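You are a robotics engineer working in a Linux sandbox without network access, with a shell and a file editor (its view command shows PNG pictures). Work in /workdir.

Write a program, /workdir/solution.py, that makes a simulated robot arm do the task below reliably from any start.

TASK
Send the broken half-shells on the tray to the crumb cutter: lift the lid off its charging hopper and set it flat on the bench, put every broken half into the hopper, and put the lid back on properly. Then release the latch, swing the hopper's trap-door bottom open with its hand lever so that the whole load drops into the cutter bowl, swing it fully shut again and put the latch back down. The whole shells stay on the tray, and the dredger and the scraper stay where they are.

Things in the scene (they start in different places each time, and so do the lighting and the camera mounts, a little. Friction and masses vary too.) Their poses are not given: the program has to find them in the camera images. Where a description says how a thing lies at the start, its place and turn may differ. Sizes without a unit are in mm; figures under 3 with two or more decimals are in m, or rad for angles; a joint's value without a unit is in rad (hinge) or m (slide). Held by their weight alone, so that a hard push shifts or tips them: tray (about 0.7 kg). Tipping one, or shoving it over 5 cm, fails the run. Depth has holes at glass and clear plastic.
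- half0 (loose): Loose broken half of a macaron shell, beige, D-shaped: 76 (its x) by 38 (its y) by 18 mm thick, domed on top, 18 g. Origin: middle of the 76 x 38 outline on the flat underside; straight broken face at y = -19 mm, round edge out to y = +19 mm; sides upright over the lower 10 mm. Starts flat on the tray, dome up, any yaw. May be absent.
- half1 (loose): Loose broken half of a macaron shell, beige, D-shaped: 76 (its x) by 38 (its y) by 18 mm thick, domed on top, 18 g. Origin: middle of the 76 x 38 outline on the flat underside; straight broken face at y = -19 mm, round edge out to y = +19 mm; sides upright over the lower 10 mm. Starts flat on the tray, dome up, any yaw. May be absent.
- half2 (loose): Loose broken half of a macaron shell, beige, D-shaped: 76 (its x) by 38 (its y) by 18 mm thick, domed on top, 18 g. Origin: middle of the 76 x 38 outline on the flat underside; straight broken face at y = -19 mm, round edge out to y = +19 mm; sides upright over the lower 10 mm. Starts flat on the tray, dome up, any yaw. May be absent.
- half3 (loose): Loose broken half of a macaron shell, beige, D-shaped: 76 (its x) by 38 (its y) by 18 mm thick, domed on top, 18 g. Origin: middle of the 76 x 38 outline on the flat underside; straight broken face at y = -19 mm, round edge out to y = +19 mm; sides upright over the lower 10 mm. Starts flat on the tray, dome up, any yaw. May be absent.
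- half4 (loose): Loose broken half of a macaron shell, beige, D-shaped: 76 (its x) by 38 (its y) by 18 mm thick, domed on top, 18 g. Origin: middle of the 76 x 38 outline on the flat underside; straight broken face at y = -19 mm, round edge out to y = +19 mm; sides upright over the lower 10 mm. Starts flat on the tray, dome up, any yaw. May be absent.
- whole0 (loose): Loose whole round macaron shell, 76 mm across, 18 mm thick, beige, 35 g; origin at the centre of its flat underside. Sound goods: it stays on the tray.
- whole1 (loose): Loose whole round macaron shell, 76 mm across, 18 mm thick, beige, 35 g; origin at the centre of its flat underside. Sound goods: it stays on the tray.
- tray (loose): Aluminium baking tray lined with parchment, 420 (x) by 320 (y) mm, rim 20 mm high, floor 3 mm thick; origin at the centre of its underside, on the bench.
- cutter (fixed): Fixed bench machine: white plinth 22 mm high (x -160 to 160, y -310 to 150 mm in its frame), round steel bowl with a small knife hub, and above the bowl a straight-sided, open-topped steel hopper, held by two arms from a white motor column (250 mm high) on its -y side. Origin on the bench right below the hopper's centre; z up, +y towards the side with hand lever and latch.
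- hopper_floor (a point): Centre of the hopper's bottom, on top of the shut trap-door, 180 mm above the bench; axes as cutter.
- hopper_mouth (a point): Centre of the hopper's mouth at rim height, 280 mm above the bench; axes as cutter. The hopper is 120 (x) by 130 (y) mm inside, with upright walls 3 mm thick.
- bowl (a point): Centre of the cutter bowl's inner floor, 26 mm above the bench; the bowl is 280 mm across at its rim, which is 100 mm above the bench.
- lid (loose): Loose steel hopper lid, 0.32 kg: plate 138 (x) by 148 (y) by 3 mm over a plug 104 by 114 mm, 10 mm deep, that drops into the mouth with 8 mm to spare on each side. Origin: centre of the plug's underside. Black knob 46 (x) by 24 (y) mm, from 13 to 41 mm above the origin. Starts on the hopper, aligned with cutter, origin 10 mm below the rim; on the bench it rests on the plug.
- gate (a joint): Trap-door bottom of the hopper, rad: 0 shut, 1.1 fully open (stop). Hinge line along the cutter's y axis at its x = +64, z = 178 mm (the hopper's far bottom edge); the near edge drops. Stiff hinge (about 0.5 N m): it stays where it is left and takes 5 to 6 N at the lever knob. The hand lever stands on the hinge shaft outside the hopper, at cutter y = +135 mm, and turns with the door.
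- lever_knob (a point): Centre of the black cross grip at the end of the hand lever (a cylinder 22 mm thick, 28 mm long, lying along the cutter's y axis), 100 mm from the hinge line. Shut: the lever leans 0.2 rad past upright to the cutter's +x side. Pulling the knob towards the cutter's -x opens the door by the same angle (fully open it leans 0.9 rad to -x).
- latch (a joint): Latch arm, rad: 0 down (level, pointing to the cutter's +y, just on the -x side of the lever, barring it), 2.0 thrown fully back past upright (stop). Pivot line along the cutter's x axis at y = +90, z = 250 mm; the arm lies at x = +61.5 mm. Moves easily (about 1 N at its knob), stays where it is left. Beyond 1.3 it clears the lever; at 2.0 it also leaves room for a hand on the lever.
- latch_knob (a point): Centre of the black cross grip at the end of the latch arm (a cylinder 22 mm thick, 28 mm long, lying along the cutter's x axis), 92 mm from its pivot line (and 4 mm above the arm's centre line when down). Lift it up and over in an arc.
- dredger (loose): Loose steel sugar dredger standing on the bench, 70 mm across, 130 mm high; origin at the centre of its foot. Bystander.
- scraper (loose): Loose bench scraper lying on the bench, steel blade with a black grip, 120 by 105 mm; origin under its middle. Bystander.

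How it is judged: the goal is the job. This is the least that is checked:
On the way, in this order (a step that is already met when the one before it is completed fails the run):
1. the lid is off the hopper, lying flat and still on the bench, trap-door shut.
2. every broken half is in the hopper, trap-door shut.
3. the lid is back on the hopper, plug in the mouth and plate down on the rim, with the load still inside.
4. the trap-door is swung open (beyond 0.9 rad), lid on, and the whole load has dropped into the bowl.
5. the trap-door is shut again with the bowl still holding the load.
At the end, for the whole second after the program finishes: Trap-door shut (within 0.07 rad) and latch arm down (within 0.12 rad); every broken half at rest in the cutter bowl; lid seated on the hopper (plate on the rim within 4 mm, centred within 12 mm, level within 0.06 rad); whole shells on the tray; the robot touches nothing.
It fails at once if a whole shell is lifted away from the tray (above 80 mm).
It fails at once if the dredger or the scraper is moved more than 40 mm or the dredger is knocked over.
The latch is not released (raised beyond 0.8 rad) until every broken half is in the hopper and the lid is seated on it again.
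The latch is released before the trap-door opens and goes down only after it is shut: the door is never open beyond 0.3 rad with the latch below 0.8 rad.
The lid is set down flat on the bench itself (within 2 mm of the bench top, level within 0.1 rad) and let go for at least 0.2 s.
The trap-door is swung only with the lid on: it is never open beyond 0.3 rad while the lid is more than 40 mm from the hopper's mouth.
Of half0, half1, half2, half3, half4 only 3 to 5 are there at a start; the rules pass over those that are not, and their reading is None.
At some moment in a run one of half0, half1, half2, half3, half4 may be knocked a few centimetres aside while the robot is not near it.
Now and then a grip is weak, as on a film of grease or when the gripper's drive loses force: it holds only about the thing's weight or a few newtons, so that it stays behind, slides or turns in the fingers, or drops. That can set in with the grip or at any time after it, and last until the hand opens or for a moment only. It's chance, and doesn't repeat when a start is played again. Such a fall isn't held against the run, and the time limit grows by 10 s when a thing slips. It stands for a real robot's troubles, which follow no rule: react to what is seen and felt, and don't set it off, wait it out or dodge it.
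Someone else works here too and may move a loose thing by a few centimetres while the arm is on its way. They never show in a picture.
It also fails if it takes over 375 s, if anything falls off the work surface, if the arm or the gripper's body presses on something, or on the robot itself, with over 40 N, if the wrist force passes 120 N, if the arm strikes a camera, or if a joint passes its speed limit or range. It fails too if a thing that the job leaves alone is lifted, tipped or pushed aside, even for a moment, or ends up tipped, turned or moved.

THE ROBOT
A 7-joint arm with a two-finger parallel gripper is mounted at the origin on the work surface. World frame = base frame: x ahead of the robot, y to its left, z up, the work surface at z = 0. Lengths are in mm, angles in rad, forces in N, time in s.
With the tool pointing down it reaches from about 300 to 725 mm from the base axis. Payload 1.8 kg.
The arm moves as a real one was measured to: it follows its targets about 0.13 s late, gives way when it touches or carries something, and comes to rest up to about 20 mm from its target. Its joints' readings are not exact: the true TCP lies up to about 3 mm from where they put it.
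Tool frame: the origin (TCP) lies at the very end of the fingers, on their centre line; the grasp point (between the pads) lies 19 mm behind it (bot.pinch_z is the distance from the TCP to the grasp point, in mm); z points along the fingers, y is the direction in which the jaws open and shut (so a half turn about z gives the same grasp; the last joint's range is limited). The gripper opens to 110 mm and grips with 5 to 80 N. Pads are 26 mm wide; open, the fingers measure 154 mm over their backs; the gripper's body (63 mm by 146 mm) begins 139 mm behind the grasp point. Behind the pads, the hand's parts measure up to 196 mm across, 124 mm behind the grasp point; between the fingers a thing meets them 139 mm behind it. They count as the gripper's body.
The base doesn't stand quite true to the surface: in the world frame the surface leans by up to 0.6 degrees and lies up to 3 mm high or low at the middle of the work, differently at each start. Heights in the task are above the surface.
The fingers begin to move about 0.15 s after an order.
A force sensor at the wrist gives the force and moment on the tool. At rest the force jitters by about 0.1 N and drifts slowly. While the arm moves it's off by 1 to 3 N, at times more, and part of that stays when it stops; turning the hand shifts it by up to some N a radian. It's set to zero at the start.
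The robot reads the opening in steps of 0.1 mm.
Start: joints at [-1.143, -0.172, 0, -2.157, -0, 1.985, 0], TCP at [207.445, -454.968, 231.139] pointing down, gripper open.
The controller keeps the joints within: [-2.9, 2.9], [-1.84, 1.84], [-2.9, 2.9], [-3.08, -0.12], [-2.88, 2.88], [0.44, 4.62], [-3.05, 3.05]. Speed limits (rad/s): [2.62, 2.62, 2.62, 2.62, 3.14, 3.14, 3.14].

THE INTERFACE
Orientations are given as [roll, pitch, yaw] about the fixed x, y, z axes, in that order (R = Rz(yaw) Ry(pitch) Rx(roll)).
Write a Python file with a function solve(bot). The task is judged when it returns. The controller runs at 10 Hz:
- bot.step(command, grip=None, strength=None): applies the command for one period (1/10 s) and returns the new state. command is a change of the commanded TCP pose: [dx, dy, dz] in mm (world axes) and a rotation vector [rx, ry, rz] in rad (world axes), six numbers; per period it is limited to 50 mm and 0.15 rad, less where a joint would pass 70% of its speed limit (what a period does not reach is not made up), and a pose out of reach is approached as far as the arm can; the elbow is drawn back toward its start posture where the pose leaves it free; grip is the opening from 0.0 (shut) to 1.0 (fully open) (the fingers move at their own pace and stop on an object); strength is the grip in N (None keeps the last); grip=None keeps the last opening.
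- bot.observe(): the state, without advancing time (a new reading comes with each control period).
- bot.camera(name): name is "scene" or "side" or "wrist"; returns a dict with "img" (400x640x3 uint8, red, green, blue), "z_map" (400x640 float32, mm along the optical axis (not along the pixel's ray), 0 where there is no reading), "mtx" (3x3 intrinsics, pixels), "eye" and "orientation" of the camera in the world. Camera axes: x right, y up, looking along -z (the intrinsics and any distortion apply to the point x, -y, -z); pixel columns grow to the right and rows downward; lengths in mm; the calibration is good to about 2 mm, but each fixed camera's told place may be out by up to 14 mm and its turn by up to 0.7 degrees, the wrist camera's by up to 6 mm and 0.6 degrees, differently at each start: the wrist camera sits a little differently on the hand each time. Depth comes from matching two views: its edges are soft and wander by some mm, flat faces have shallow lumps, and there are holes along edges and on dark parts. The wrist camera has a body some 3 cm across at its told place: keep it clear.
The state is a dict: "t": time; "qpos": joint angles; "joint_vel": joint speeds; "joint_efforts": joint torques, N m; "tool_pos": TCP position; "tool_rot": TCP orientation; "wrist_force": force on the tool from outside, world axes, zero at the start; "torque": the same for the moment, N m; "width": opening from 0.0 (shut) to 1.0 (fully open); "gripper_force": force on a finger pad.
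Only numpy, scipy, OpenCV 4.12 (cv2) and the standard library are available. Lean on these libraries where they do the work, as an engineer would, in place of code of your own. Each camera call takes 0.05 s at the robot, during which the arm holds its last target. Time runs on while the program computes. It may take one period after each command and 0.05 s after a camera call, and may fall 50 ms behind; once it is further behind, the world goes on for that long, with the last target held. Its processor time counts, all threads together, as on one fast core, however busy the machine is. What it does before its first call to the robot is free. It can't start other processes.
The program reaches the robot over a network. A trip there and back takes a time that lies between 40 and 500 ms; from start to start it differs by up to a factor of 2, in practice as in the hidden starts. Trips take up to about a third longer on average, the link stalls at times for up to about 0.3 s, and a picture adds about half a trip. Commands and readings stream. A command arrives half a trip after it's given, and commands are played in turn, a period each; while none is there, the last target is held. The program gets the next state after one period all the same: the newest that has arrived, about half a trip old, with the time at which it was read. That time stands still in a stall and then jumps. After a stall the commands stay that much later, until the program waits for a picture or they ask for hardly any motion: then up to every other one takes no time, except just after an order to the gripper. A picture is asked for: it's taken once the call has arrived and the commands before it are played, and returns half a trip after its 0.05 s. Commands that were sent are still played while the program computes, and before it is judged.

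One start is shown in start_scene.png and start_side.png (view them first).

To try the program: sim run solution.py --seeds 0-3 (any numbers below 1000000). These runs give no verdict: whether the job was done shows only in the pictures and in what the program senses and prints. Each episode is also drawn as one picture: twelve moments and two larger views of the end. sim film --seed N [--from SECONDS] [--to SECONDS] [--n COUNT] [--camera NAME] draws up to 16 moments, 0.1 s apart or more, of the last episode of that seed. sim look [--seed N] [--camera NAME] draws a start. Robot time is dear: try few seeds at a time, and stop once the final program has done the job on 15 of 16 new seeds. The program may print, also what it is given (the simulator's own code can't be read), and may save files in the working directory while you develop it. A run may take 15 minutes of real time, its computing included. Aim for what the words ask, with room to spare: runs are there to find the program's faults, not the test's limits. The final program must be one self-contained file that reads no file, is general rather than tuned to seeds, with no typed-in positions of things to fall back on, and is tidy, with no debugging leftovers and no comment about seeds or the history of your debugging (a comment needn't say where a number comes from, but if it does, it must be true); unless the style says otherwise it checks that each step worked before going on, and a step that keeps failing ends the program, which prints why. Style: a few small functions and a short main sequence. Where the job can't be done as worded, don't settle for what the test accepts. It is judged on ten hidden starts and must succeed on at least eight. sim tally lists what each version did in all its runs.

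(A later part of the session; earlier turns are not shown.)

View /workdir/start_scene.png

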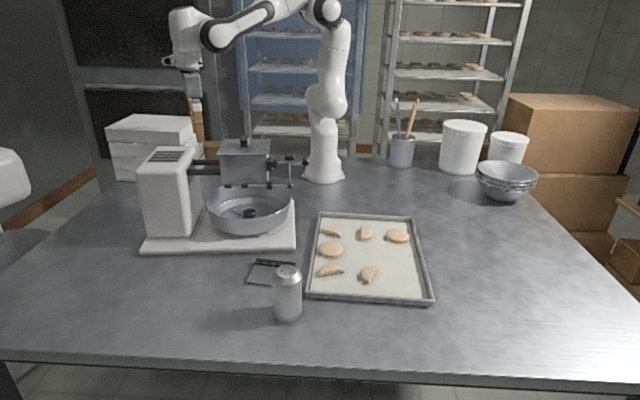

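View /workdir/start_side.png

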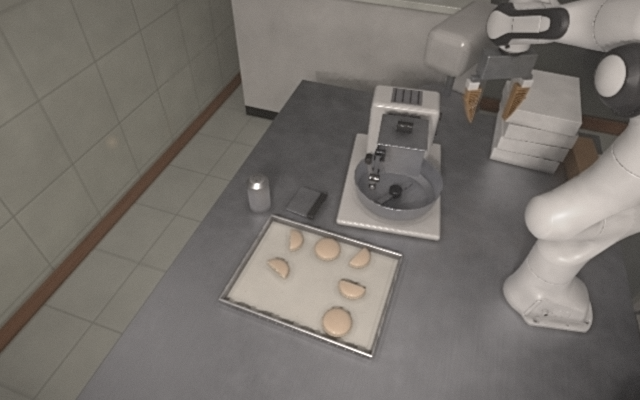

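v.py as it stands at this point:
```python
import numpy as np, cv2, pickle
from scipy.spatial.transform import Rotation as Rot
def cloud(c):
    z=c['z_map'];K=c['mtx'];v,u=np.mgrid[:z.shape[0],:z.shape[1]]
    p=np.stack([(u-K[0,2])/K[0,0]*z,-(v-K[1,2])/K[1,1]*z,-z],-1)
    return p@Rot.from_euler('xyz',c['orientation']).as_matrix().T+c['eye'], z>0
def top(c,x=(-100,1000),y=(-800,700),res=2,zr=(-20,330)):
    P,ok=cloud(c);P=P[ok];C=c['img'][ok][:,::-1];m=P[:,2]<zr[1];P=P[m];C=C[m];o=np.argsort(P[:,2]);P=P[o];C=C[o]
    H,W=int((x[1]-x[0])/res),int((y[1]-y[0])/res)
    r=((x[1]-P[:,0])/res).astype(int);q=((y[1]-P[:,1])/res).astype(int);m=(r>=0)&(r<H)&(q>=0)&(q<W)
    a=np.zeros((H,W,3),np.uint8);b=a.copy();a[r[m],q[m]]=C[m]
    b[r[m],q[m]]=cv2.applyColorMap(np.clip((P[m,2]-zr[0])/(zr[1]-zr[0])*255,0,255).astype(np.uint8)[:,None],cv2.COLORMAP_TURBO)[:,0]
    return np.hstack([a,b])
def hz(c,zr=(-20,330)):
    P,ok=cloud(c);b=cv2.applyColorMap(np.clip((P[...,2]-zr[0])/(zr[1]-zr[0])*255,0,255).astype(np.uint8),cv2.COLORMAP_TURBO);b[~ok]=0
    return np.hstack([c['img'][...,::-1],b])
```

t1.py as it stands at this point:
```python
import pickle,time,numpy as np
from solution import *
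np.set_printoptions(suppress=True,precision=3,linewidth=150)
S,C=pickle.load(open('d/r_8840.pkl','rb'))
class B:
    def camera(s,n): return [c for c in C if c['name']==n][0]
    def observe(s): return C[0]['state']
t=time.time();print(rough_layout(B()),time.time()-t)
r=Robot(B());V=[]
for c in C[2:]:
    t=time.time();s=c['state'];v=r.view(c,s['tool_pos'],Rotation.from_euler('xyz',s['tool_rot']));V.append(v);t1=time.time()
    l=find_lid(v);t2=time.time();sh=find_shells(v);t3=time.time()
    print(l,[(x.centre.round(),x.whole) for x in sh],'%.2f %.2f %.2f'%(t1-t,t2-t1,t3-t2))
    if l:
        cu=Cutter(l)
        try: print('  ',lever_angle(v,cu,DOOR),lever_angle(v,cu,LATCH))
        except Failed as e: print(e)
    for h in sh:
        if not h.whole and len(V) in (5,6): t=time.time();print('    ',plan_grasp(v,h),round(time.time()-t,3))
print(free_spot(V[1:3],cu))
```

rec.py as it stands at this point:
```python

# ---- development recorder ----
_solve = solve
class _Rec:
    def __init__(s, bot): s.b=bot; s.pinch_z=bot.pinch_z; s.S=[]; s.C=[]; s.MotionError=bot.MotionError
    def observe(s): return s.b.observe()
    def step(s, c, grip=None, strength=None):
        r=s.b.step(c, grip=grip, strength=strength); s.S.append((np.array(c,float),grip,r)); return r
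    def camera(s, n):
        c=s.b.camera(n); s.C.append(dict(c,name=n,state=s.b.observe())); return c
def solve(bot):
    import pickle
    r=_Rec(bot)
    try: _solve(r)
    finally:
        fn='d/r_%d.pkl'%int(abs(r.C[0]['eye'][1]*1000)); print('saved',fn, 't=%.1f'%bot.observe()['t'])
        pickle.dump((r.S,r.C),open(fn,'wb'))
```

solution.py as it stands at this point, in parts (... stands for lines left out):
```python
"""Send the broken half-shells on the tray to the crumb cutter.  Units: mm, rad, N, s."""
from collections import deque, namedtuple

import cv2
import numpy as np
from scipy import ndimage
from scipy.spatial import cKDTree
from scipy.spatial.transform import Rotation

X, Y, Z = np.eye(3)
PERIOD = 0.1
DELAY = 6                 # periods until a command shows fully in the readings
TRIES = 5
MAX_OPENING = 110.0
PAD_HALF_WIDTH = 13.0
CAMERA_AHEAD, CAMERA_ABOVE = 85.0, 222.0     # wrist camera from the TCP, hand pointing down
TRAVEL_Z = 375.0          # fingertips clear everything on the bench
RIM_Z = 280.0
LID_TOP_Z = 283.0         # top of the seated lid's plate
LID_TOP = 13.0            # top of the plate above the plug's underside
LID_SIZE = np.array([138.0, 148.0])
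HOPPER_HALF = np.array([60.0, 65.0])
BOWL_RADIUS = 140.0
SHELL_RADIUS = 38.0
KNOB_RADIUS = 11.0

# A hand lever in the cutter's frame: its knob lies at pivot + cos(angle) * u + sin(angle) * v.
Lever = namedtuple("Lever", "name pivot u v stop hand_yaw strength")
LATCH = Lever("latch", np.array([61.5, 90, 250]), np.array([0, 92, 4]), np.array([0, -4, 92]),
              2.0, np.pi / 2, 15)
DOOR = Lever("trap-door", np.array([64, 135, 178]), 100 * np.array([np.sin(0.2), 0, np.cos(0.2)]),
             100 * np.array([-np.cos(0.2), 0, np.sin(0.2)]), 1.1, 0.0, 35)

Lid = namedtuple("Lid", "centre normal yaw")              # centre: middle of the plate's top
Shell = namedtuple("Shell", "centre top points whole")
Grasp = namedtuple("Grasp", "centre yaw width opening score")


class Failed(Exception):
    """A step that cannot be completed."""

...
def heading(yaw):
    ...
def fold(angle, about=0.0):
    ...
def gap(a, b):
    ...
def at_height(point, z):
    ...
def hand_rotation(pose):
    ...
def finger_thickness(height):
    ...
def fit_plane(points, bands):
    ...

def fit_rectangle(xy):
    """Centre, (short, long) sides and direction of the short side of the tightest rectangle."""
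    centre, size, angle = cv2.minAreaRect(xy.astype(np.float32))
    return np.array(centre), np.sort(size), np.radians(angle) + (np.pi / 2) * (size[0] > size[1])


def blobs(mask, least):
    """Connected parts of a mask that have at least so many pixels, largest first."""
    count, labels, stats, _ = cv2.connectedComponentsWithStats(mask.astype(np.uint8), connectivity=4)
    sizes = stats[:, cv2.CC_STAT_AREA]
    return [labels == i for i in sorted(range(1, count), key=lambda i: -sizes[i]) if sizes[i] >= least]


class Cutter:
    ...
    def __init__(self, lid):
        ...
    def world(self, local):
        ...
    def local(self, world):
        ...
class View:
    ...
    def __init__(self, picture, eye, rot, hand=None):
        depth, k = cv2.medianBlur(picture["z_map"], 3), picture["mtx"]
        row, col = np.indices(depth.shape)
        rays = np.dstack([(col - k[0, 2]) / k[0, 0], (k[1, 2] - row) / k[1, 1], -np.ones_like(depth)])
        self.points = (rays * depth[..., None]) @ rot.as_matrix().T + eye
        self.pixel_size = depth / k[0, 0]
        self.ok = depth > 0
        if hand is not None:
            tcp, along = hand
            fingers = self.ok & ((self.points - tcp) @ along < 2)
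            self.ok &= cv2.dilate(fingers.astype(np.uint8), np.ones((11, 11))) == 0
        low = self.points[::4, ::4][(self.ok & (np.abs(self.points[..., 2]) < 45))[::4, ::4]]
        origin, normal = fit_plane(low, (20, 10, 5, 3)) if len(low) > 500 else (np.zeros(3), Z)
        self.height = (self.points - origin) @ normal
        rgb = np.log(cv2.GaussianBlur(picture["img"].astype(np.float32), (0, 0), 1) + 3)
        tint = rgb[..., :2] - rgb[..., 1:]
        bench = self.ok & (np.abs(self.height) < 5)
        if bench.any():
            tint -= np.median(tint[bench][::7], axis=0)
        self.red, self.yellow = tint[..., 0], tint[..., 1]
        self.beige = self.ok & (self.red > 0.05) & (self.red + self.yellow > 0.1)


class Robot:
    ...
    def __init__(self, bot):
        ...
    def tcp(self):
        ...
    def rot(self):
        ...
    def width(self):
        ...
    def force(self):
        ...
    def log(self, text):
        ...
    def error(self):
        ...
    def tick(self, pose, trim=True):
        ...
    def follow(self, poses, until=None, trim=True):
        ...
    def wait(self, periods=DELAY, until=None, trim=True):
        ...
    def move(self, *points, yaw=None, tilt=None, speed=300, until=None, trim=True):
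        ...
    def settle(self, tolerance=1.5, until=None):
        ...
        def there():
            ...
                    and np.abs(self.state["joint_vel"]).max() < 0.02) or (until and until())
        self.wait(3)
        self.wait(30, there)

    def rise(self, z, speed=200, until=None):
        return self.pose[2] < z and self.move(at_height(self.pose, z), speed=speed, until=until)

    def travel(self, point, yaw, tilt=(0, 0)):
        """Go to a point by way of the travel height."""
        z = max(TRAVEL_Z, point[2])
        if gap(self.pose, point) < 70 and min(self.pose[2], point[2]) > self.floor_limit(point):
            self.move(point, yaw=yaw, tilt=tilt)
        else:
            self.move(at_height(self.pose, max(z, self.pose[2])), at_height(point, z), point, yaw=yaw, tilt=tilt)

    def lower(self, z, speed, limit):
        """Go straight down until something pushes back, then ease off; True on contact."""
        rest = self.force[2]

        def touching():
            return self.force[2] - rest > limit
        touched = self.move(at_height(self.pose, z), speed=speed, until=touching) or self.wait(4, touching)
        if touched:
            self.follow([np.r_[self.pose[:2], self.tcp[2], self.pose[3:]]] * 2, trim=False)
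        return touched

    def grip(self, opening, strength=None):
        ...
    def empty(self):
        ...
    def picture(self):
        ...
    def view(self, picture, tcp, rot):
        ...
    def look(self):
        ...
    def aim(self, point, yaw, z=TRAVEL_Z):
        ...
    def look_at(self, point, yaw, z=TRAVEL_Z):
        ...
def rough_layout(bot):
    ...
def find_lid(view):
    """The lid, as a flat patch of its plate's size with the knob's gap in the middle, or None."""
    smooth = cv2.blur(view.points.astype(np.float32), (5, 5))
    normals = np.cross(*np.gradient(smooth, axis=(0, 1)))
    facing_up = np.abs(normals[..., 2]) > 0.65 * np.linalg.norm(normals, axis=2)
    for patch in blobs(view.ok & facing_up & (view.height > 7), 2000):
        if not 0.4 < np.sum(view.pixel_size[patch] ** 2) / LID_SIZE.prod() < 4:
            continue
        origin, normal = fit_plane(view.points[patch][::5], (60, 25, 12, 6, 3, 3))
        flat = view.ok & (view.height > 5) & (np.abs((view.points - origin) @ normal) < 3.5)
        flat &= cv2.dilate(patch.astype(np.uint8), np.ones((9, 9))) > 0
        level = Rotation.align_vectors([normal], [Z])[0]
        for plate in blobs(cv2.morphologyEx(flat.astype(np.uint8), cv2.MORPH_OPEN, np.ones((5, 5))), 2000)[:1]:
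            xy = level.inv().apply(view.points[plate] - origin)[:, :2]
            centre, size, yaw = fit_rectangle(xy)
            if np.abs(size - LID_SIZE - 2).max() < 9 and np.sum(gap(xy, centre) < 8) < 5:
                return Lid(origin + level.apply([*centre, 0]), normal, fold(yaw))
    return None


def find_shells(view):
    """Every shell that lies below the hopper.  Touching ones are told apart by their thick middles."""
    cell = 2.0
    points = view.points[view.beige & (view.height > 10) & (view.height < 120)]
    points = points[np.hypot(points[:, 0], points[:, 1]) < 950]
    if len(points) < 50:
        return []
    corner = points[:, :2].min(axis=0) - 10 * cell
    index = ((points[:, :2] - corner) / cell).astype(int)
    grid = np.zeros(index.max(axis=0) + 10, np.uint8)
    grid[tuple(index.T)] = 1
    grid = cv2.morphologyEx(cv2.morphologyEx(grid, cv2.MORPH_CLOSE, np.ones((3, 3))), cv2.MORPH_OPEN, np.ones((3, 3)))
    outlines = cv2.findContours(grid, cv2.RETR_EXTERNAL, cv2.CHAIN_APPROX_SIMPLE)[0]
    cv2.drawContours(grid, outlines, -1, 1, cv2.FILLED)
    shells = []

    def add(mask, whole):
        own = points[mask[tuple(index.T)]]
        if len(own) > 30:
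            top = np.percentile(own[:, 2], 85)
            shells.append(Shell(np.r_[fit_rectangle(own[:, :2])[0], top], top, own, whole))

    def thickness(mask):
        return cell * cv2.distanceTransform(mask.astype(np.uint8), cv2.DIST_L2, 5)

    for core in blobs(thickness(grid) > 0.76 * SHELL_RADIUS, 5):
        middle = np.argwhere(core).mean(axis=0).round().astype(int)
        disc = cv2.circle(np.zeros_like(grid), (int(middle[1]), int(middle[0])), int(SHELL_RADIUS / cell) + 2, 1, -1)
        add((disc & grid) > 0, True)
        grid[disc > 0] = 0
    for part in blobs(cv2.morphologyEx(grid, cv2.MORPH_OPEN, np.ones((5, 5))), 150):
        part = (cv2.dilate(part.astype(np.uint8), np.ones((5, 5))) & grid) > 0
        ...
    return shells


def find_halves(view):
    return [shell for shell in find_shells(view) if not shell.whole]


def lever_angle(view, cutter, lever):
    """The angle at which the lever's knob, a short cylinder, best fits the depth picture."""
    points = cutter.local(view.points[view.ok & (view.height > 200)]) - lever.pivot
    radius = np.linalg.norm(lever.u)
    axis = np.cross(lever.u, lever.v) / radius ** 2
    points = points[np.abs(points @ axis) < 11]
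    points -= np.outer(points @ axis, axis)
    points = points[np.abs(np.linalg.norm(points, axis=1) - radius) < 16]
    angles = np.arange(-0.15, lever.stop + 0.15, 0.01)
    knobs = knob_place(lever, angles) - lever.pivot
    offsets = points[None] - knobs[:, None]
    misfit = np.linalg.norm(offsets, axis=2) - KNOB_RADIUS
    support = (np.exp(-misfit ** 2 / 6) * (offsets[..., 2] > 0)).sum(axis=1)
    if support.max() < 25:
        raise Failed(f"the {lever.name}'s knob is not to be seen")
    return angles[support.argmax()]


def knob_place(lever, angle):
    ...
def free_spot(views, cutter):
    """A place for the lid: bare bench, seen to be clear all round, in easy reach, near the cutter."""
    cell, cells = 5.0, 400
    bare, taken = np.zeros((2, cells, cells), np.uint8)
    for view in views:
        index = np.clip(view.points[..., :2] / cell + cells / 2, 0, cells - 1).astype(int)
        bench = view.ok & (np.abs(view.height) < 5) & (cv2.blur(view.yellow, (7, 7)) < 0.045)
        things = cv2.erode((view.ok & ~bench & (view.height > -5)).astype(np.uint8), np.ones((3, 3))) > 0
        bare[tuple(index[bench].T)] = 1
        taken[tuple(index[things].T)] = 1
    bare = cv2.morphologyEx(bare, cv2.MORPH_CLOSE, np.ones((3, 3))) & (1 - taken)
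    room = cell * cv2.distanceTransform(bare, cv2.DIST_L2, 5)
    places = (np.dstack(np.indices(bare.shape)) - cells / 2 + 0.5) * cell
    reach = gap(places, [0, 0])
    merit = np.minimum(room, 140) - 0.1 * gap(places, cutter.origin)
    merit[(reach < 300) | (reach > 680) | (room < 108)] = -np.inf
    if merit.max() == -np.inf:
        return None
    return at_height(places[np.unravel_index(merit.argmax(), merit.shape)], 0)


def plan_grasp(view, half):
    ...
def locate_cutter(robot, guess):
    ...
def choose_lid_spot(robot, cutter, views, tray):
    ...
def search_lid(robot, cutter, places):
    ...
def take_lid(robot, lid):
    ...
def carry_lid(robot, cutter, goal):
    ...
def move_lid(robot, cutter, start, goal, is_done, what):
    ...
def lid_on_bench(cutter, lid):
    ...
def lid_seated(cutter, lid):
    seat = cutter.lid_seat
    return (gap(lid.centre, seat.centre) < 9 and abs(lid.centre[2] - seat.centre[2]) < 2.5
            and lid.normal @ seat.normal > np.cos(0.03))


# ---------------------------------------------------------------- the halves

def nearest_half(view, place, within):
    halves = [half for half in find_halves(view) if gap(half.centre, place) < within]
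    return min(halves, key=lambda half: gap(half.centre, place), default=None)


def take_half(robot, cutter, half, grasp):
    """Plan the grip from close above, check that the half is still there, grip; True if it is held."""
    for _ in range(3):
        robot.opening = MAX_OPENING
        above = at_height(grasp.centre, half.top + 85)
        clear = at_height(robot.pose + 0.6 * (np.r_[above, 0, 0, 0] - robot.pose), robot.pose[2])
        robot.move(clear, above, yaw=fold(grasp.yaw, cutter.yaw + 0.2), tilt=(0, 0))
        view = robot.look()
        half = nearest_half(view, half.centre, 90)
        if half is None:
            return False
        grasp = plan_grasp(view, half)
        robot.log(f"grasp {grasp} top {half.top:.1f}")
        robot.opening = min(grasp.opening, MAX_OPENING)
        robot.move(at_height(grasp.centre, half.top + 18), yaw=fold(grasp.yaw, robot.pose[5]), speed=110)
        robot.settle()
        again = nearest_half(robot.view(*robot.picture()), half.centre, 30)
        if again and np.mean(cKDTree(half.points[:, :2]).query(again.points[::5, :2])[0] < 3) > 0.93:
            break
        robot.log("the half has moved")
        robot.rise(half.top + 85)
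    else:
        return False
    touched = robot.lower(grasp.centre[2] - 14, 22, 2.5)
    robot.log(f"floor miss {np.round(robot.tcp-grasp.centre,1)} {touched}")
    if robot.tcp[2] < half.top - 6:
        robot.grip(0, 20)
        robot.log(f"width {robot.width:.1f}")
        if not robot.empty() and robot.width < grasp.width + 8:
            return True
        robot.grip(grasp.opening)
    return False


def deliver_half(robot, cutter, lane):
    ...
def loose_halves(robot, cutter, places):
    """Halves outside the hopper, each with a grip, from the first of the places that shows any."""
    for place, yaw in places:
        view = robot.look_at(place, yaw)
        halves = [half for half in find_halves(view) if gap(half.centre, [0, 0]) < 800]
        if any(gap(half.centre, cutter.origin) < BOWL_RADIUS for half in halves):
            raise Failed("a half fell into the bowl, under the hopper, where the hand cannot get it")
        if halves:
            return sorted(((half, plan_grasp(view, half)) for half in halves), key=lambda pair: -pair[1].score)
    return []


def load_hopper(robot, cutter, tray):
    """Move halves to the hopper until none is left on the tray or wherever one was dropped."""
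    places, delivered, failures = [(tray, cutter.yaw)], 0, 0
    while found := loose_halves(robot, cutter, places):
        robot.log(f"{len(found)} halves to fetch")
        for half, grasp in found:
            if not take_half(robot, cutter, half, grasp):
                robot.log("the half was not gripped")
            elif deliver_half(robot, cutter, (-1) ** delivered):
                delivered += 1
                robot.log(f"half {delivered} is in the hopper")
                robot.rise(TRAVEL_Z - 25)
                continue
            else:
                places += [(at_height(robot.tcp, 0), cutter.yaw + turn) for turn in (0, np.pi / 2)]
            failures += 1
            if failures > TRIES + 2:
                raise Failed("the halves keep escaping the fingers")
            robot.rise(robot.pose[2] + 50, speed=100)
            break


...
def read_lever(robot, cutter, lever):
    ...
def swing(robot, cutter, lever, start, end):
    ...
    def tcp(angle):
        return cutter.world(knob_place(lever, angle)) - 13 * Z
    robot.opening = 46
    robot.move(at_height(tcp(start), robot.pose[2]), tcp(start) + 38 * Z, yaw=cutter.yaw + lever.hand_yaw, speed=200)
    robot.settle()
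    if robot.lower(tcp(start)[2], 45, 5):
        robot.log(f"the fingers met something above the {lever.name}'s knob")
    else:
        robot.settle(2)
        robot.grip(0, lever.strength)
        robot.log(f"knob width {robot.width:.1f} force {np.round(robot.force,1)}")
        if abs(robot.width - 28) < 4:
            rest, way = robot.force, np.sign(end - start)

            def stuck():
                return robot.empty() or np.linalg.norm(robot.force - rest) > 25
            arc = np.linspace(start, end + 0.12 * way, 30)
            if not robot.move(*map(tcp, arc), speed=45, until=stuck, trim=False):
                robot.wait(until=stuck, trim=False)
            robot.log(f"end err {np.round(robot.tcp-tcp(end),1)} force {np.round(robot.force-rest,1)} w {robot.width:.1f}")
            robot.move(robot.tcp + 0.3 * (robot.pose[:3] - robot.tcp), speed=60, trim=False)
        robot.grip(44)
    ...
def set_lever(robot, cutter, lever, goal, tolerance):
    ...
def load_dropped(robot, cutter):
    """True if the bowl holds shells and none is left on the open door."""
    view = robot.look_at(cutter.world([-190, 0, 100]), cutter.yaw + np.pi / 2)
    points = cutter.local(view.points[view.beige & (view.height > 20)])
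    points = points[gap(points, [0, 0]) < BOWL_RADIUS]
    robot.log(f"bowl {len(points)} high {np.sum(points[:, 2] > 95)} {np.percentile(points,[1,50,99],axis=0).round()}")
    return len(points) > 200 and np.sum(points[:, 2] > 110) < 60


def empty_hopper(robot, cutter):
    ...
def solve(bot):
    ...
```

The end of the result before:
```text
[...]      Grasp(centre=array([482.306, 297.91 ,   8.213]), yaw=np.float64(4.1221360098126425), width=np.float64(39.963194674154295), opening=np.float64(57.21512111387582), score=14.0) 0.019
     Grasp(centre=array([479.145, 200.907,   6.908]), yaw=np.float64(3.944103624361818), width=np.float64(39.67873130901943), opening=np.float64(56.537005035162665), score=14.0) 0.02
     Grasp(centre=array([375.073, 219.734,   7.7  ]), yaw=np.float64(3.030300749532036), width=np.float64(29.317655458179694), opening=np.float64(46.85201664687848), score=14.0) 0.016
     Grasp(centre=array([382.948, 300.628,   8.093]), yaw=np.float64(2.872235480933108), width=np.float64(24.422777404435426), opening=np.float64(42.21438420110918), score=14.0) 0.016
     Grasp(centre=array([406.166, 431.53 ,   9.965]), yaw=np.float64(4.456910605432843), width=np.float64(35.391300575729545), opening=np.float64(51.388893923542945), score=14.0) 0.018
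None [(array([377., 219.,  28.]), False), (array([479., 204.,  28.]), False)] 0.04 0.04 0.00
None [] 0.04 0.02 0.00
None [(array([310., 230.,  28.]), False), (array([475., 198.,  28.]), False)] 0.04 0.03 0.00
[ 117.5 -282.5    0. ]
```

```bash
cd /workdir; cat > ed.py <<'E'
import sys
def rep(a,b,f='solution.py'):
    s=open(f).read(); assert s.count(a)==1,(s.count(a),a); open(f,'w').write(s.replace(a,b))
def between(a,b,new,f='solution.py'):
    s=open(f).read(); i=s.index(a); j=s.index(b,i); open(f,'w').write(s[:i]+new+s[j:])
E
python3 - <<'E'
from ed import *
between("    def travel(","    def lower(","")
rep("from scipy.spatial import cKDTree","from scipy.optimize import least_squares\nfrom scipy.spatial import cKDTree")
rep('''Shell = namedtuple("Shell", "centre top points whole")''','''Half = namedtuple("Half", "centre top points in_full_view")''')
rep('''        if hand is not None:
            tcp, along = hand
            fingers = self.ok & ((self.points - tcp) @ along < 2)
            self.ok &= cv2.dilate(fingers.astype(np.uint8), np.ones((11, 11))) == 0
''','''        hidden = np.pad(np.zeros((depth.shape[0] - 2, depth.shape[1] - 2), bool), 1, constant_values=True)
        if hand is not None:
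            tcp, along = hand
            hidden |= grow(self.ok & ((self.points - tcp) @ along < 2), 5)
        self.ok &= ~hidden
        self.verge = grow(hidden, 2)           # next to the fingers or the picture's edge
''')
rep('''def blobs(mask, least):''','''def fit_outline(xy, centre, size, yaw):
    """Refine a rectangle on points of its outline, ignoring those where it is hidden."""
    def misfit(p):
        local = (xy - p[:2]) @ np.array([heading(p[4])[:2], heading(p[4] + np.pi / 2)[:2]]).T
        return (np.abs(local) - p[2:4] / 2).max(axis=1)
    p = least_squares(misfit, np.r_[centre, size - 2, yaw], loss="cauchy", x_scale=[1, 1, 1, 1, 0.01]).x
    return p[:2], p[2:4], p[4]


def grow(mask, by):
    return cv2.dilate(mask.astype(np.uint8), np.ones((2 * by + 1,) * 2)) > 0


def shrink(mask, by):
    return ~grow(~mask, by)


def filled(mask):
    outlines = cv2.findContours(mask.astype(np.uint8), cv2.RETR_EXTERNAL, cv2.CHAIN_APPROX_SIMPLE)[0]
    return cv2.drawContours(np.zeros(mask.shape, np.uint8), outlines, -1, 1, cv2.FILLED) > 0


def inset(mask):
    """Distance from the mask's edge, in cells."""
    return cv2.distanceTransform(mask.astype(np.uint8), cv2.DIST_L2, 5)


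def blobs(mask, least):''')
between("        flat &= cv2.dilate(patch","def lever_angle",'''        level = Rotation.align_vectors([normal], [Z])[0]
        for plate in blobs(grow(shrink(flat & grow(patch, 5), 2), 2), 2000)[:1]:
            xy = level.inv().apply(view.points[plate] - origin)[:, :2]
            centre, size, yaw = fit_rectangle(xy)
            if np.abs(size - LID_SIZE - 2).max() < 10 and np.sum(gap(xy, centre) < 8) < 5:
                outline = (~shrink(filled(plate), 1) & ~view.verge)[plate]
                centre, size, yaw = fit_outline(xy[outline], centre, size, yaw)
                return Lid(origin + level.apply([*centre, 0]), normal, fold(yaw + np.pi / 2 * (size[0] > size[1])))
    return None


def find_halves(view):
    """The broken halves lower than the hopper: what is beige once the whole shells' discs are
    taken out.  Halves that touch are told apart by their thick middles."""
    cell = 2.0
    seen = view.beige & (view.height > 10) & (view.height < 120) & (gap(view.points, [0, 0]) < 900)
    if seen.sum() < 50:
        return []
    points, verge = view.points[seen], view.verge[seen]
    index = tuple(((points[:, :2] - points[:, :2].min(axis=0)) / cell + 10).astype(int).T)
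    heights = np.zeros(np.max(index, axis=1) + 10)
    heights[index] = view.height[seen]
    beige = filled(shrink(grow(heights > 0, 1), 1))
    thickness = cell * inset(beige)
    for core in blobs(thickness > 0.76 * SHELL_RADIUS, 3):
        middle = np.unravel_index((thickness * core).argmax(), core.shape)
        disc = cell * gap(np.dstack(np.indices(core.shape)), middle) < SHELL_RADIUS + 4
        beige &= ~disc | grow(heights > 28, 1)
    halves = []
    for part in blobs(grow(shrink(beige, 2), 2), 150):
        part = grow(part, 2) & beige
        cores = part.sum() * cell ** 2 > 3300 and blobs(cell * inset(part) > 14, 5) or [part]
        owner = np.argmin([inset(~core) for core in cores], axis=0)
        for i in range(len(cores)):
            own = (part & (owner == i))[index]
            top = np.percentile(points[own, 2], 85)
            halves.append(Half(np.r_[fit_rectangle(points[own, :2])[0], top], top, points[own], verge[own].sum() < 4))
    return halves


''')
rep('''np.zeros((2, cells, cells), np.uint8)''','''np.zeros((2, cells, cells), bool)''')
between("        things = cv2.erode","    places = (np",'''        things = shrink(view.ok & ~bench & (view.height > -5), 1)
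        bare[tuple(index[bench].T)] = True
        taken[tuple(index[things].T)] = True
    room = cell * inset(shrink(grow(bare, 1), 1) & ~taken)
''')
between("def nearest_half","def take_half",'''def nearest(halves, place, within):
    halves = [half for half in halves if gap(half.centre, place) < within]
    return min(halves, key=lambda half: gap(half.centre, place), default=None)


''')
rep("half = nearest_half(view, half.centre, 90)","half = nearest([other for other in find_halves(view) if other.in_full_view], half.centre, 90)")
rep("again = nearest_half(robot.view(*robot.picture()), half.centre, 30)","again = nearest(find_halves(robot.view(*robot.picture())), half.centre, 30)")
rep("if gap(half.centre, [0, 0]) < 800]\n        if any","if half.in_full_view]\n        if any")
rep("places, delivered, failures = [(tray, cutter.yaw)], 0, 0","places = [(tray + ahead * heading(cutter.yaw), cutter.yaw) for ahead in (-70, 50)]\n    delivered = failures = 0")
rep('sh=find_shells(v)','sh=find_halves(v)','t1.py');rep('x.whole','x.in_full_view','t1.py');rep('not h.whole and ','0 and ','t1.py')
E
OMP_NUM_THREADS=1 python3 t1.py; cat > r.sh <<'E'
cd /workdir; cat solution.py rec.py > dev.py; sim run dev.py --seeds $1
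E
time sh r.sh 0
```

```text
(array([ 424.644, -327.889,  283.   ]), array([489.504, 301.261,   0.   ])) 0.09865117073059082
Lid(centre=array([ 422.423, -334.425,  284.39 ]), normal=array([-0.003, -0.013,  1.   ]), yaw=np.float64(0.027520987488886872)) [(array([582., 152.,  27.]), np.False_)] 0.03 0.05 0.02
   1.3877787807814457e-16 -0.00999999999999987
Lid(centre=array([ 426.94 , -334.978,  284.312]), normal=array([ 0.002, -0.004,  1.   ]), yaw=np.float64(0.03130704324266009)) [] 0.03 0.03 0.01
   -0.00999999999999987 -0.01999999999999988
Lid(centre=array([ 422.63 , -329.628,  284.436]), normal=array([-0.013, -0.008,  1.   ]), yaw=np.float64(0.028654643531762503)) [(array([588., 155.,  24.]), np.False_)] 0.03 0.03 0.01
   -0.00999999999999987 -0.01999999999999988
Lid(centre=array([ 427.691, -344.255,  284.299]), normal=array([ 0.003, -0.007,  1.   ]), yaw=np.float64(0.023197219163513028)) [] 0.03 0.04 0.01
   -0.00999999999999987 1.3877787807814457e-16
None [(array([481., 302.,  25.]), np.True_), (array([389., 317.,  25.]), np.True_), (array([378., 218.,  23.]), np.True_), (array([480., 205.,  23.]), np.True_), (array([401., 422.,  28.]), np.False_)] 0.04 0.03 0.02
None [(array([482., 298.,  26.]), np.False_), (array([479., 201.,  24.]), np.False_), (array([376., 224.,  25.]), np.False_), (array([383., 299.,  26.]), np.False_), (array([405., 432.,  29.]), np.False_)] 0.04 0.02 0.02
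None [(array([377., 219.,  28.]), np.True_), (array([479., 204.,  28.]), np.False_)] 0.04 0.03 0.01
None [] 0.04 0.02 0.01
None [(array([310., 231.,  28.]), np.True_), (array([475., 198.,  28.]), np.False_)] 0.04 0.03 0.01
[ 117.5 -392.5    0. ]
seed 0: stopped at 375.01 s: out of time (375.01 s, 0.75 s of it while the program computed)
  peaks (forces smoothed over 0.04 s; joint_speed as a share of its limit): {'wrist_N': 14.33, 'joint_speed': 0.45}; upsets: ['half1 knocked at 65.9 s']
  printed:
      11.5 s  cutter at [ 426. -331.    1.], turned 0.032; camera [ 1.7 -4.1 -0. ]
      11.5 s  spot [ 117.5 -392.5   13. ]
      21.3 s  plate miss -1.8 True
      32.1 s  lid down [ 0.6 -1.4 -0.3]
      36.9 s  the lid is on the bench [ 4.8 -3.9 -0.6] [-0.006 -0.002  1.   ]
      41.9 s  5 halves to fetch
      45.4 s  grasp Grasp(centre=array([380.18906577, 216.70751545,   7.27386796]), yaw=np.float64(3.0502153355314303), width=np.float64(38.20139101839713), opening=np.float64(56.07204922833158), score=14.0) top 24.7
      52.8 s  floor miss [ 3.8  1.6 -1.6] True
      53.4 s  width 35.2
      64.1 s  half 1 is in the hopper
      69.9 s  grasp Grasp(centre=array([392.55666553, 314.55304837,   7.71938213]), yaw=np.float64(2.504803006918456), width=np.float64(38.55914434382329), opening=np.float64(55.685059563548315), score=14.0) top 25.3
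      77.5 s  floor miss [-0.4 -2.4 -1.1] True
      78.1 s  width 35.1
      89.3 s  half 2 is in the hopper
      95.5 s  grasp Grasp(centre=array([405.01065164, 422.4626661 ,   7.73288302]), yaw=np.float64(4.443674162182932), width=np.float64(38.74220580306357), opening=np.float64(56.61319109498801), score=14.0) top 25.8
     102.8 s  floor miss [ 1.  -0.1 -0.6] True
     103.3 s  width 35.2
     114.5 s  half 3 is in the hopper
     120.2 s  grasp Grasp(centre=array([486.72764419, 300.98171495,   7.76719439]), yaw=np.float64(4.122303855540345), width=np.float64(38.28001901124392), opening=np.float64(55.961753142178466), score=14.0) top 25.4
     127.7 s  floor miss [-2.8 -0.  -1.3] True
     128.3 s  width 35.1
     139.3 s  half 4 is in the hopper
     144.7 s  grasp Grasp(centre=array([482.24124744, 204.9355306 ,   7.27519256]), yaw=np.float64(3.94149519123214), width=np.float64(39.0102136372808), opening=np.float64(55.376196998233134), score=14.0) top 24.5
     152.1 s  floor miss [-1.2 -0.7 -1.5] True
     152.7 s  width 35.2
     163.3 s  half 5 is in the hopper
     188.8 s  plate miss -1.6 True
     199.5 s  lid down [ 3.2 -2.4 -1.4]
     203.5 s  the lid is on the hopper [ 4.2 -2.5  0.3] [-0.007 -0.007  1.   ]
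     206.7 s  the latch stands at -0.01 rad
     214.3 s  knob width 26.1 force [-3.2 -3.5  3.1]
     219.5 s  end err [ 0.5 -2.3  0.7] force [0.5 0.4 3.1] w 26.1
     223.7 s  the latch stands at 1.98 rad
     226.9 s  the trap-door stands at 0.00 rad
     235.5 s  knob width 25.6 force [-1.9  0.4  0.1]
     239.1 s  end err [ 9.8  1.4 10.2] force [ 1.3 -0.1  9.2] w 25.7
     243.7 s  the trap-door stands at 0.96 rad
     252.1 s  knob width 25.6 force [-4.2 -0.1  1.8]
     253.5 s  end err [4.5 1.4 4.7] force [-0.   2.2  8.3] w 25.6
     257.9 s  the trap-door stands at 1.02 rad
     261.5 s  bowl 6796 high 410 [[-117.  -88.   26.]
     [ -60.   36.   41.]
     [  -7.  117.  223.]]
     265.2 s  the trap-door stands at 1.02 rad
     272.5 s  knob width 25.6 force [-3.  -0.3  1.1]
     275.9 s  end err [-20.9   0.8   1.7] force [-10.2   0.7   7.3] w 25.6
     280.4 s  the trap-door stands at 0.24 rad
     285.8 s  knob width 25.6 force [-4.4 -0.2  3.9]
     287.4 s  end err [-9.5  1.3  2.1] force [-6.8 -1.2  3.5] w 25.6
     292.0 s  the trap-door stands at 0.09 rad
     299.1 s  knob width 25.6 force [-3.3  0.2  2.7]
     300.4 s  end err [-5.9  1.3  2. ] force [-6.4 -1.2  2.2] w 25.6
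     305.0 s  the trap-door stands at 0.05 rad
     310.8 s  knob width 25.6 force [-4.1 -0.8  3.4]
     312.0 s  end err [-4.   1.4  0.1] force [-5.1  0.3  2.3] w 25.6
     316.7 s  the trap-door stands at 0.03 rad
     317.9 s  the trap-door stands at 0.03 rad
     325.1 s  knob width 25.6 force [-3.5 -0.5  2.8]
     328.6 s  end err [13.3  1.9 13.5] force [ 1.2 -0.4  9.7] w 25.7
     333.0 s  the trap-door stands at 0.91 rad
     340.9 s  knob width 25.6 force [-3.5  0.   1.1]
     342.4 s  end err [4.3 1.4 5.6] force [-0.7  1.3  9.8] w 25.7
     346.7 s  the trap-door stands at 1.01 rad
     350.4 s  bowl 6823 high 362 [[-121.  -88.   26.]
     [ -60.   35.   41.]
     [  -7.  119.  214.]]
     354.1 s  the trap-door stands at 1.01 rad
     360.8 s  knob width 25.6 force [-2.6 -0.8  0.2]
     364.2 s  end err [-20.2   0.7   1.2] force [-10.3   1.3   7.4] w 25.6
     368.9 s  the trap-door stands at 0.21 rad
     374.4 s  knob width 25.6 force [-4.5 -0.4  4.2]
seed 0 drawn, picture: /workdir/pics/film_3_0.png
1 run

real	8m18.235s
user	0m0.029s
sys	0m0.014s
```

View /workdir/pics/film_3_0.png

```bash
cd /workdir; ls d; cat > sheet.py <<'E'
import sys
from v import *
S,C=pickle.load(open(sys.argv[1],'rb'));a,b=map(float,sys.argv[2:4]);sc=float(sys.argv[4]) if len(sys.argv)>4 else .6
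I=[]
for c in C:
    if a<=c['state']['t']<=b:
        im=cv2.resize(np.ascontiguousarray(c['img'][...,::-1]),None,fx=sc,fy=sc,interpolation=cv2.INTER_AREA);cv2.putText(im,'%.1f'%c['state']['t'],(5,20),0,.6,(0,255,255),2);I.append(im)
n=int(2.5/sc)
while len(I)%n:I.append(I[0]*0)
cv2.imwrite('a.png',np.vstack([np.hstack(I[i:i+n]) for i in range(0,len(I),n)]))
E
cat > tr.py <<'E'
import sys
from v import *
np.set_printoptions(suppress=True,precision=1,linewidth=170,floatmode='fixed')
S,C=pickle.load(open(sys.argv[1],'rb'));a,b=map(float,sys.argv[2:4]);k=int(sys.argv[4]) if len(sys.argv)>4 else 1
cmd=C[0]['state']['tool_pos']*0+[207.4,-454.9,231.1]
for i,(c,g,s) in enumerate(S):
    cmd=cmd+c[:3]
    if a<=s['t']<=b and i%k==0: print('%.1f'%s['t'],cmd,s['tool_pos'],np.array([(s['tool_rot'][0]%(2*np.pi)-np.pi),s['tool_rot'][1],s['tool_rot'][2]])*100,s['wrist_force'],'w %.1f gf %.1f v %.3f'%(s['width']*110,s['gripper_force'],abs(s['joint_vel']).max()))
E
python3 sheet.py d/r_8840.pkl 160 270 .8;python3 tr.py d/r_8840.pkl 64 90 2
```

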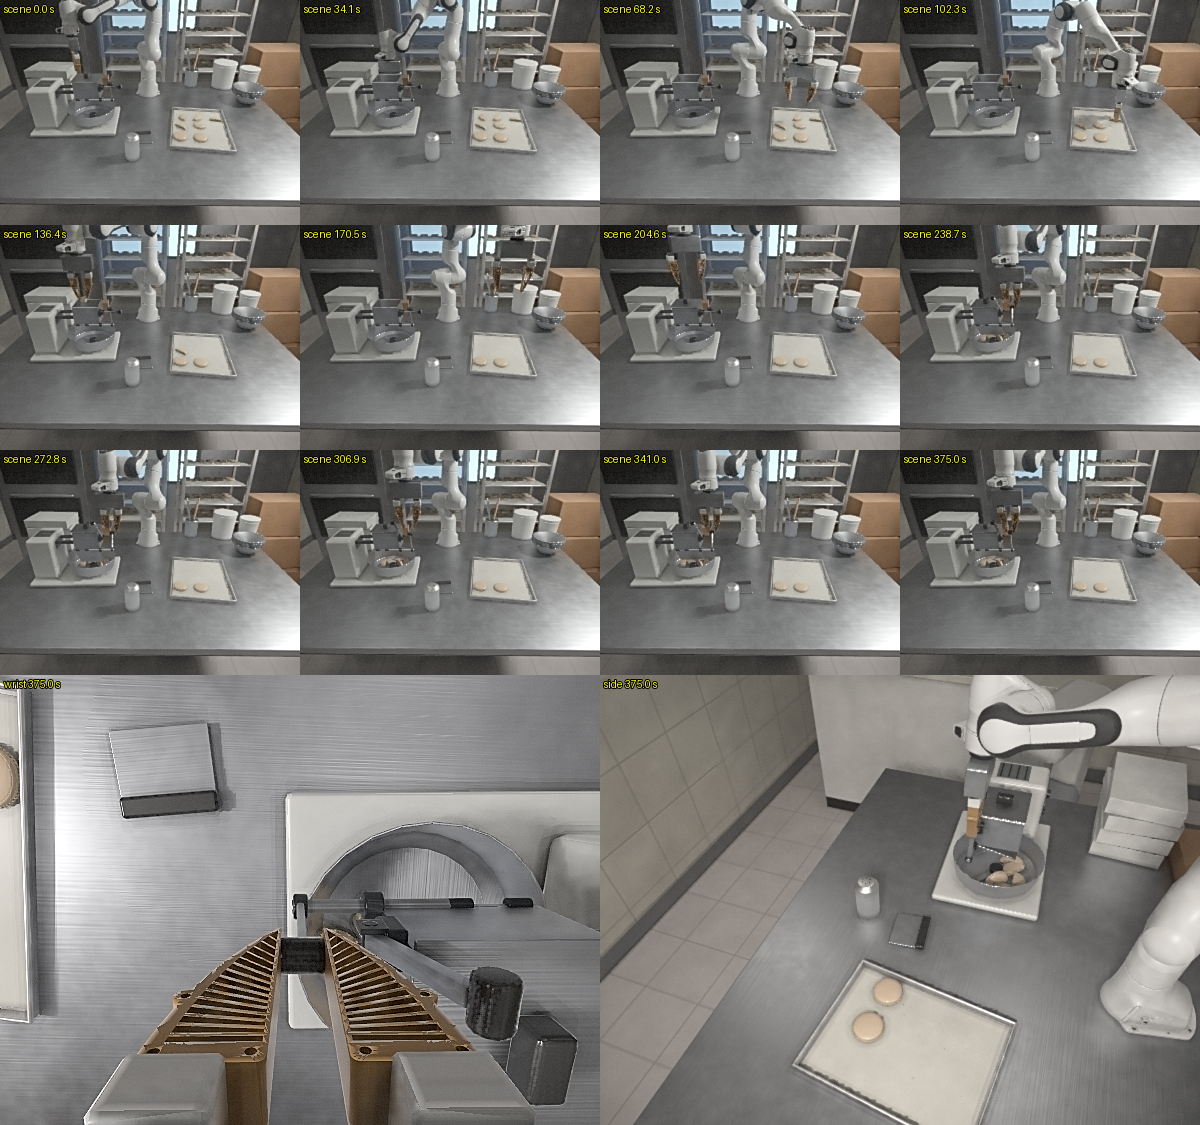

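```text
p1_34243.pkl
r_8840.pkl
64.2 [348.6   0.5  68.5] [351.1   0.6  58.6] [0.3 0.4 0.1] [-2.4 -0.3  0.5] w 0.5 gf 0.0 v 0.093
64.4 [348.6   0.5  68.5] [351.7   0.7  61.2] [0.3 0.1 0.1] [-2.3 -0.6  0.6] w 0.5 gf 0.0 v 0.004
64.6 [348.6   0.5  68.5] [351.6   0.6  61.2] [0.3 0.1 0.1] [-2.3 -0.7  0.4] w 0.5 gf 0.0 v 0.003
Traceback (most recent call last):
  File "/workdir/sheet.py", line 10, in <module>
    cv2.imwrite('a.png',np.vstack([np.hstack(I[i:i+n]) for i in range(0,len(I),n)]))
                        ~~~~~~~~~^^^^^^^^^^^^^^^^^^^^^^^^^^^^^^^^^^^^^^^^^^^^^^^^^^
ValueError: need at least one array to concatenate
```

```bash
cd /workdir; python3 - <<'E'
from ed import *
rep('"name pivot u v stop hand_yaw strength"','"name pivot u v stop hand_yaw strength push"')
rep("2.0, np.pi / 2, 15)","2.0, np.pi / 2, 15, 6)")
rep("1.1, 0.0, 35)","1.1, 0.0, 30, 17)")
between("            rest, way = robot.force","        robot.grip(44)",'''            rest = robot.force
            arc = [tcp(angle) for angle in np.linspace(start, end, 30)]
            onward = (arc[-1] - arc[-2]) / np.linalg.norm(arc[-1] - arc[-2])

            def pressing(force):
                return lambda: robot.empty() or np.linalg.norm(robot.force - rest) > force
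            if not robot.move(*arc, speed=50, until=pressing(30), trim=False):
                robot.move(arc[-1] + 40 * onward, speed=20, trim=False,
                           until=lambda: robot.empty() or (rest - robot.force) @ onward > lever.push)
            robot.wait(3, trim=False)
            robot.log(f"end err {np.round(robot.tcp-tcp(end),1)} force {np.round(robot.force-rest,1)} w {robot.width:.1f}")
            robot.move(robot.tcp, speed=60, trim=False)
''')
rep("np.sum(points[:, 2] > 110) < 60","np.sum(points[:, 2] > 110) < 6000")
E
cat > rec.py <<'E'

# ---- development recorder ----
_solve = solve
class _Rec:
    def __init__(s, bot): s.b=bot; s.pinch_z=bot.pinch_z; s.S=[]; s.C=[]; s.saved=False
    def observe(s): return s.b.observe()
    def step(s, c, grip=None, strength=None):
        r=s.b.step(c, grip=grip, strength=strength); s.S.append((np.array(c,float),grip,r))
        if r['t']>370 and not s.saved: s.save()
        return r
    def camera(s, n):
        c=s.b.camera(n); s.C.append(dict(c,name=n,state=s.b.observe())); return c
    def save(s):
        import pickle
        s.saved=True; fn='d/r_%d.pkl'%int(abs(s.C[0]['eye'][1]*1000)); print('saved',fn)
        pickle.dump((s.S,s.C),open(fn,'wb'))
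def solve(bot):
    r=_Rec(bot)
    try: _solve(r)
    finally: r.save()
E
time sh r.sh 1-2
```

```text
seed 1: ran (257.11 s, 1.07 s of it while the program computed)
  peaks (forces smoothed over 0.04 s; joint_speed as a share of its limit): {'wrist_N': 19.08, 'joint_speed': 0.45}; upsets: ['half2 knocked at 44.1 s']
  printed:
      13.7 s  cutter at [ 383. -293.    2.], turned 0.144; camera [ 0.4  2.5 -0. ]
      13.7 s  spot [  67.5 -332.5   13. ]
      25.7 s  plate miss -1.4 True
      35.9 s  lid down [ 1.  -4.   3.7]
      40.3 s  the lid is on the bench [ 4.4 -6.2  4.2] [-0.  0.  1.]
      45.0 s  4 halves to fetch
      48.4 s  grasp Grasp(centre=array([400.58572934, 167.154622  ,   4.99632357]), yaw=np.float64(3.4293990411455706), width=np.float64(39.950469594005526), opening=np.float64(56.3449540209656), score=14.0) top 22.6
      54.2 s  floor miss [ 2.1 -0.4 -1.5] True
      54.8 s  width 35.5
      65.2 s  half 1 is in the hopper
      70.3 s  grasp Grasp(centre=array([508.01338923, 175.89588652,   4.04504047]), yaw=np.float64(3.1236547989095103), width=np.float64(38.665450236531), opening=np.float64(54.010970309516196), score=np.float64(13.582867050221505)) top 21.7
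      77.9 s  floor miss [-1.7 -1.6 -1.1] True
      78.5 s  width 35.1
      89.0 s  half 2 is in the hopper
      94.7 s  grasp Grasp(centre=array([374.21437883, 381.5085492 ,   4.76477395]), yaw=np.float64(2.698373139696157), width=np.float64(38.75504685831328), opening=np.float64(54.45924473539627), score=14.0) top 22.7
     102.3 s  floor miss [-1.6 -0.5 -0.7] True
     102.9 s  width 35.1
     113.9 s  half 3 is in the hopper
     119.3 s  grasp Grasp(centre=array([580.93839628, 244.9042225 ,   3.65138733]), yaw=np.float64(4.378074778737936), width=np.float64(70.85384596306557), opening=np.float64(80.89347940579304), score=np.float64(-4.360677624926089)) top 21.2
     126.6 s  floor miss [-1.1 -1.4 -1.3] True
     127.2 s  width 70.9
     138.0 s  half 4 is in the hopper
     158.2 s  plate miss -1.5 True
     168.7 s  lid down [ 3.6 -2.7 -1.5]
     173.5 s  the lid is on the hopper [ 4.3 -2.3  0.3] [ 0.001 -0.001  1.   ]
     176.2 s  the latch stands at -0.01 rad
     183.3 s  knob width 26.1 force [-1.5  4.   0.6]
     188.5 s  end err [ 0.  -4.5 -0.5] force [-2.7  3.6  6.3] w 26.1
     191.7 s  the latch stands at 2.00 rad
     194.2 s  the trap-door stands at 0.00 rad
     201.8 s  knob width 25.7 force [0.1 3.3 3.3]
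     206.8 s  end err [-1.7  1.8 -1.9] force [ 1.9  4.7 14.7] w 25.7
     211.6 s  the trap-door stands at 1.11 rad
     215.3 s  bowl 3277 high 64 [[-112.  -55.   27.]
     [ -55.   25.   41.]
     [ -13.  106.  180.]]
     218.9 s  the trap-door stands at 1.11 rad
     226.0 s  knob width 25.7 force [-0.3  3.1  4.4]
     231.0 s  end err [ 4.4  2.2 -1.3] force [-12.6  -2.    5.8] w 25.7
     235.6 s  the trap-door stands at -0.01 rad
     238.1 s  the latch stands at 2.00 rad
     246.2 s  knob width 26.1 force [-1.7  3.2  0.1]
     251.2 s  end err [-0.6  1.7 -2.9] force [-2.   0.8  6.9] w 26.2
     255.6 s  the latch stands at -0.01 rad
     255.6 s  done
    saved d/r_36168.pkl
seed 2: ran (278.74 s, 1.38 s of it while the program computed)
  peaks (forces smoothed over 0.04 s; joint_speed as a share of its limit): {'wrist_N': 16.66, 'joint_speed': 0.46}; upsets: ['half4 knocked at 58.7 s']
  printed:
      11.1 s  cutter at [ 451. -382.   -4.], turned 0.035; camera [ 3.3 -1.8 -0. ]
      11.1 s  spot [ 137.5 -322.5   13. ]
      19.8 s  plate miss -0.5 True
      30.0 s  lid down [ 1.4 -2.7 -4.5]
      34.4 s  the lid is on the bench [ 5.1 -3.6 -5. ] [-0.012 -0.006  1.   ]
      38.9 s  5 halves to fetch
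      42.7 s  grasp Grasp(centre=array([636.93686995, 240.98695451,   3.59222903]), yaw=np.float64(3.3464620961747524), width=np.float64(37.677384573753045), opening=np.float64(54.274177059873935), score=14.0) top 21.1
      50.0 s  floor miss [ 1.   0.2 -0.1] True
      50.6 s  width 35.4
      61.5 s  half 1 is in the hopper
      66.6 s  grasp Grasp(centre=array([492.88437976, 173.84303955,   2.85505443]), yaw=np.float64(1.5933307163734671), width=np.float64(37.88778644579159), opening=np.float64(55.12268918662825), score=14.0) top 20.1
      74.0 s  floor miss [ 0.3  0.4 -0.9] True
      74.6 s  width 34.9
      85.3 s  half 2 is in the hopper
      90.6 s  grasp Grasp(centre=array([419.05138453, 153.52270706,   2.45089902]), yaw=np.float64(4.188748393157277), width=np.float64(38.24846585002463), opening=np.float64(55.36197920921988), score=14.0) top 20.0
      97.9 s  floor miss [-0.7 -0.2 -1. ] True
      98.5 s  width 34.7
     109.1 s  half 3 is in the hopper
     114.8 s  grasp Grasp(centre=array([436.27543348, 355.03080282,   3.37340769]), yaw=np.float64(3.8760141187185715), width=np.float64(38.212313973980315), opening=np.float64(55.99355071299301), score=14.0) top 21.4
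     122.3 s  floor miss [-3.1  1.8 -0.2] True
     122.9 s  width 34.6
     134.3 s  half 4 is in the hopper
     140.1 s  grasp Grasp(centre=array([435.36918629, 257.9247054 ,   3.03108508]), yaw=np.float64(4.019304702221958), width=np.float64(36.91439168116412), opening=np.float64(54.07263514952101), score=14.0) top 20.8
     147.9 s  floor miss [-2.3 -1.  -0.7] True
     148.5 s  width 34.5
     159.4 s  half 5 is in the hopper
     181.4 s  plate miss -1.1 True
     191.9 s  lid down [ 3.1 -1.4 -1.1]
     196.3 s  the lid is on the hopper [ 3.3 -1.1  0.3] [-0.008 -0.007  1.   ]
     199.5 s  the latch stands at -0.01 rad
     207.2 s  knob width 26.1 force [-4.3  1.8  3.3]
     212.7 s  end err [-2.6 -2.1  0.3] force [1.4 6.1 5. ] w 26.1
     216.8 s  the latch stands at 2.00 rad
     219.9 s  the trap-door stands at 0.03 rad
     226.6 s  knob width 25.1 force [-0.7  2.2  2. ]
     231.6 s  end err [-5.2  0.1 -3.9] force [-0.1  2.1 14.2] w 25.1
     236.3 s  the trap-door stands at 1.11 rad
     239.9 s  bowl 6115 high 543 [[-132. -106.   27.]
     [ -75.   10.   44.]
     [ -32.   95.  228.]]
     243.5 s  the trap-door stands at 1.12 rad
     251.1 s  knob width 25.1 force [-0.7  2.   3.3]
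     256.1 s  end err [ 2.4  1.1 -0.7] force [-11.   1.   5.] w 24.8
     261.3 s  the trap-door stands at 0.04 rad
     263.9 s  the latch stands at 2.00 rad
     267.9 s  knob width 26.1 force [-1.6  0.4  0.3]
     272.9 s  end err [-4.2  1.6 -2.3] force [-2.   1.3  6.8] w 26.1
     277.2 s  the latch stands at 0.00 rad
     277.2 s  done
    saved d/r_40676.pkl
seed 1 drawn, picture: /workdir/pics/film_5_1.png
seed 2 drawn, picture: /workdir/pics/film_5_2.png
2 run

real	5m37.075s
user	0m0.033s
sys	0m0.008s
```

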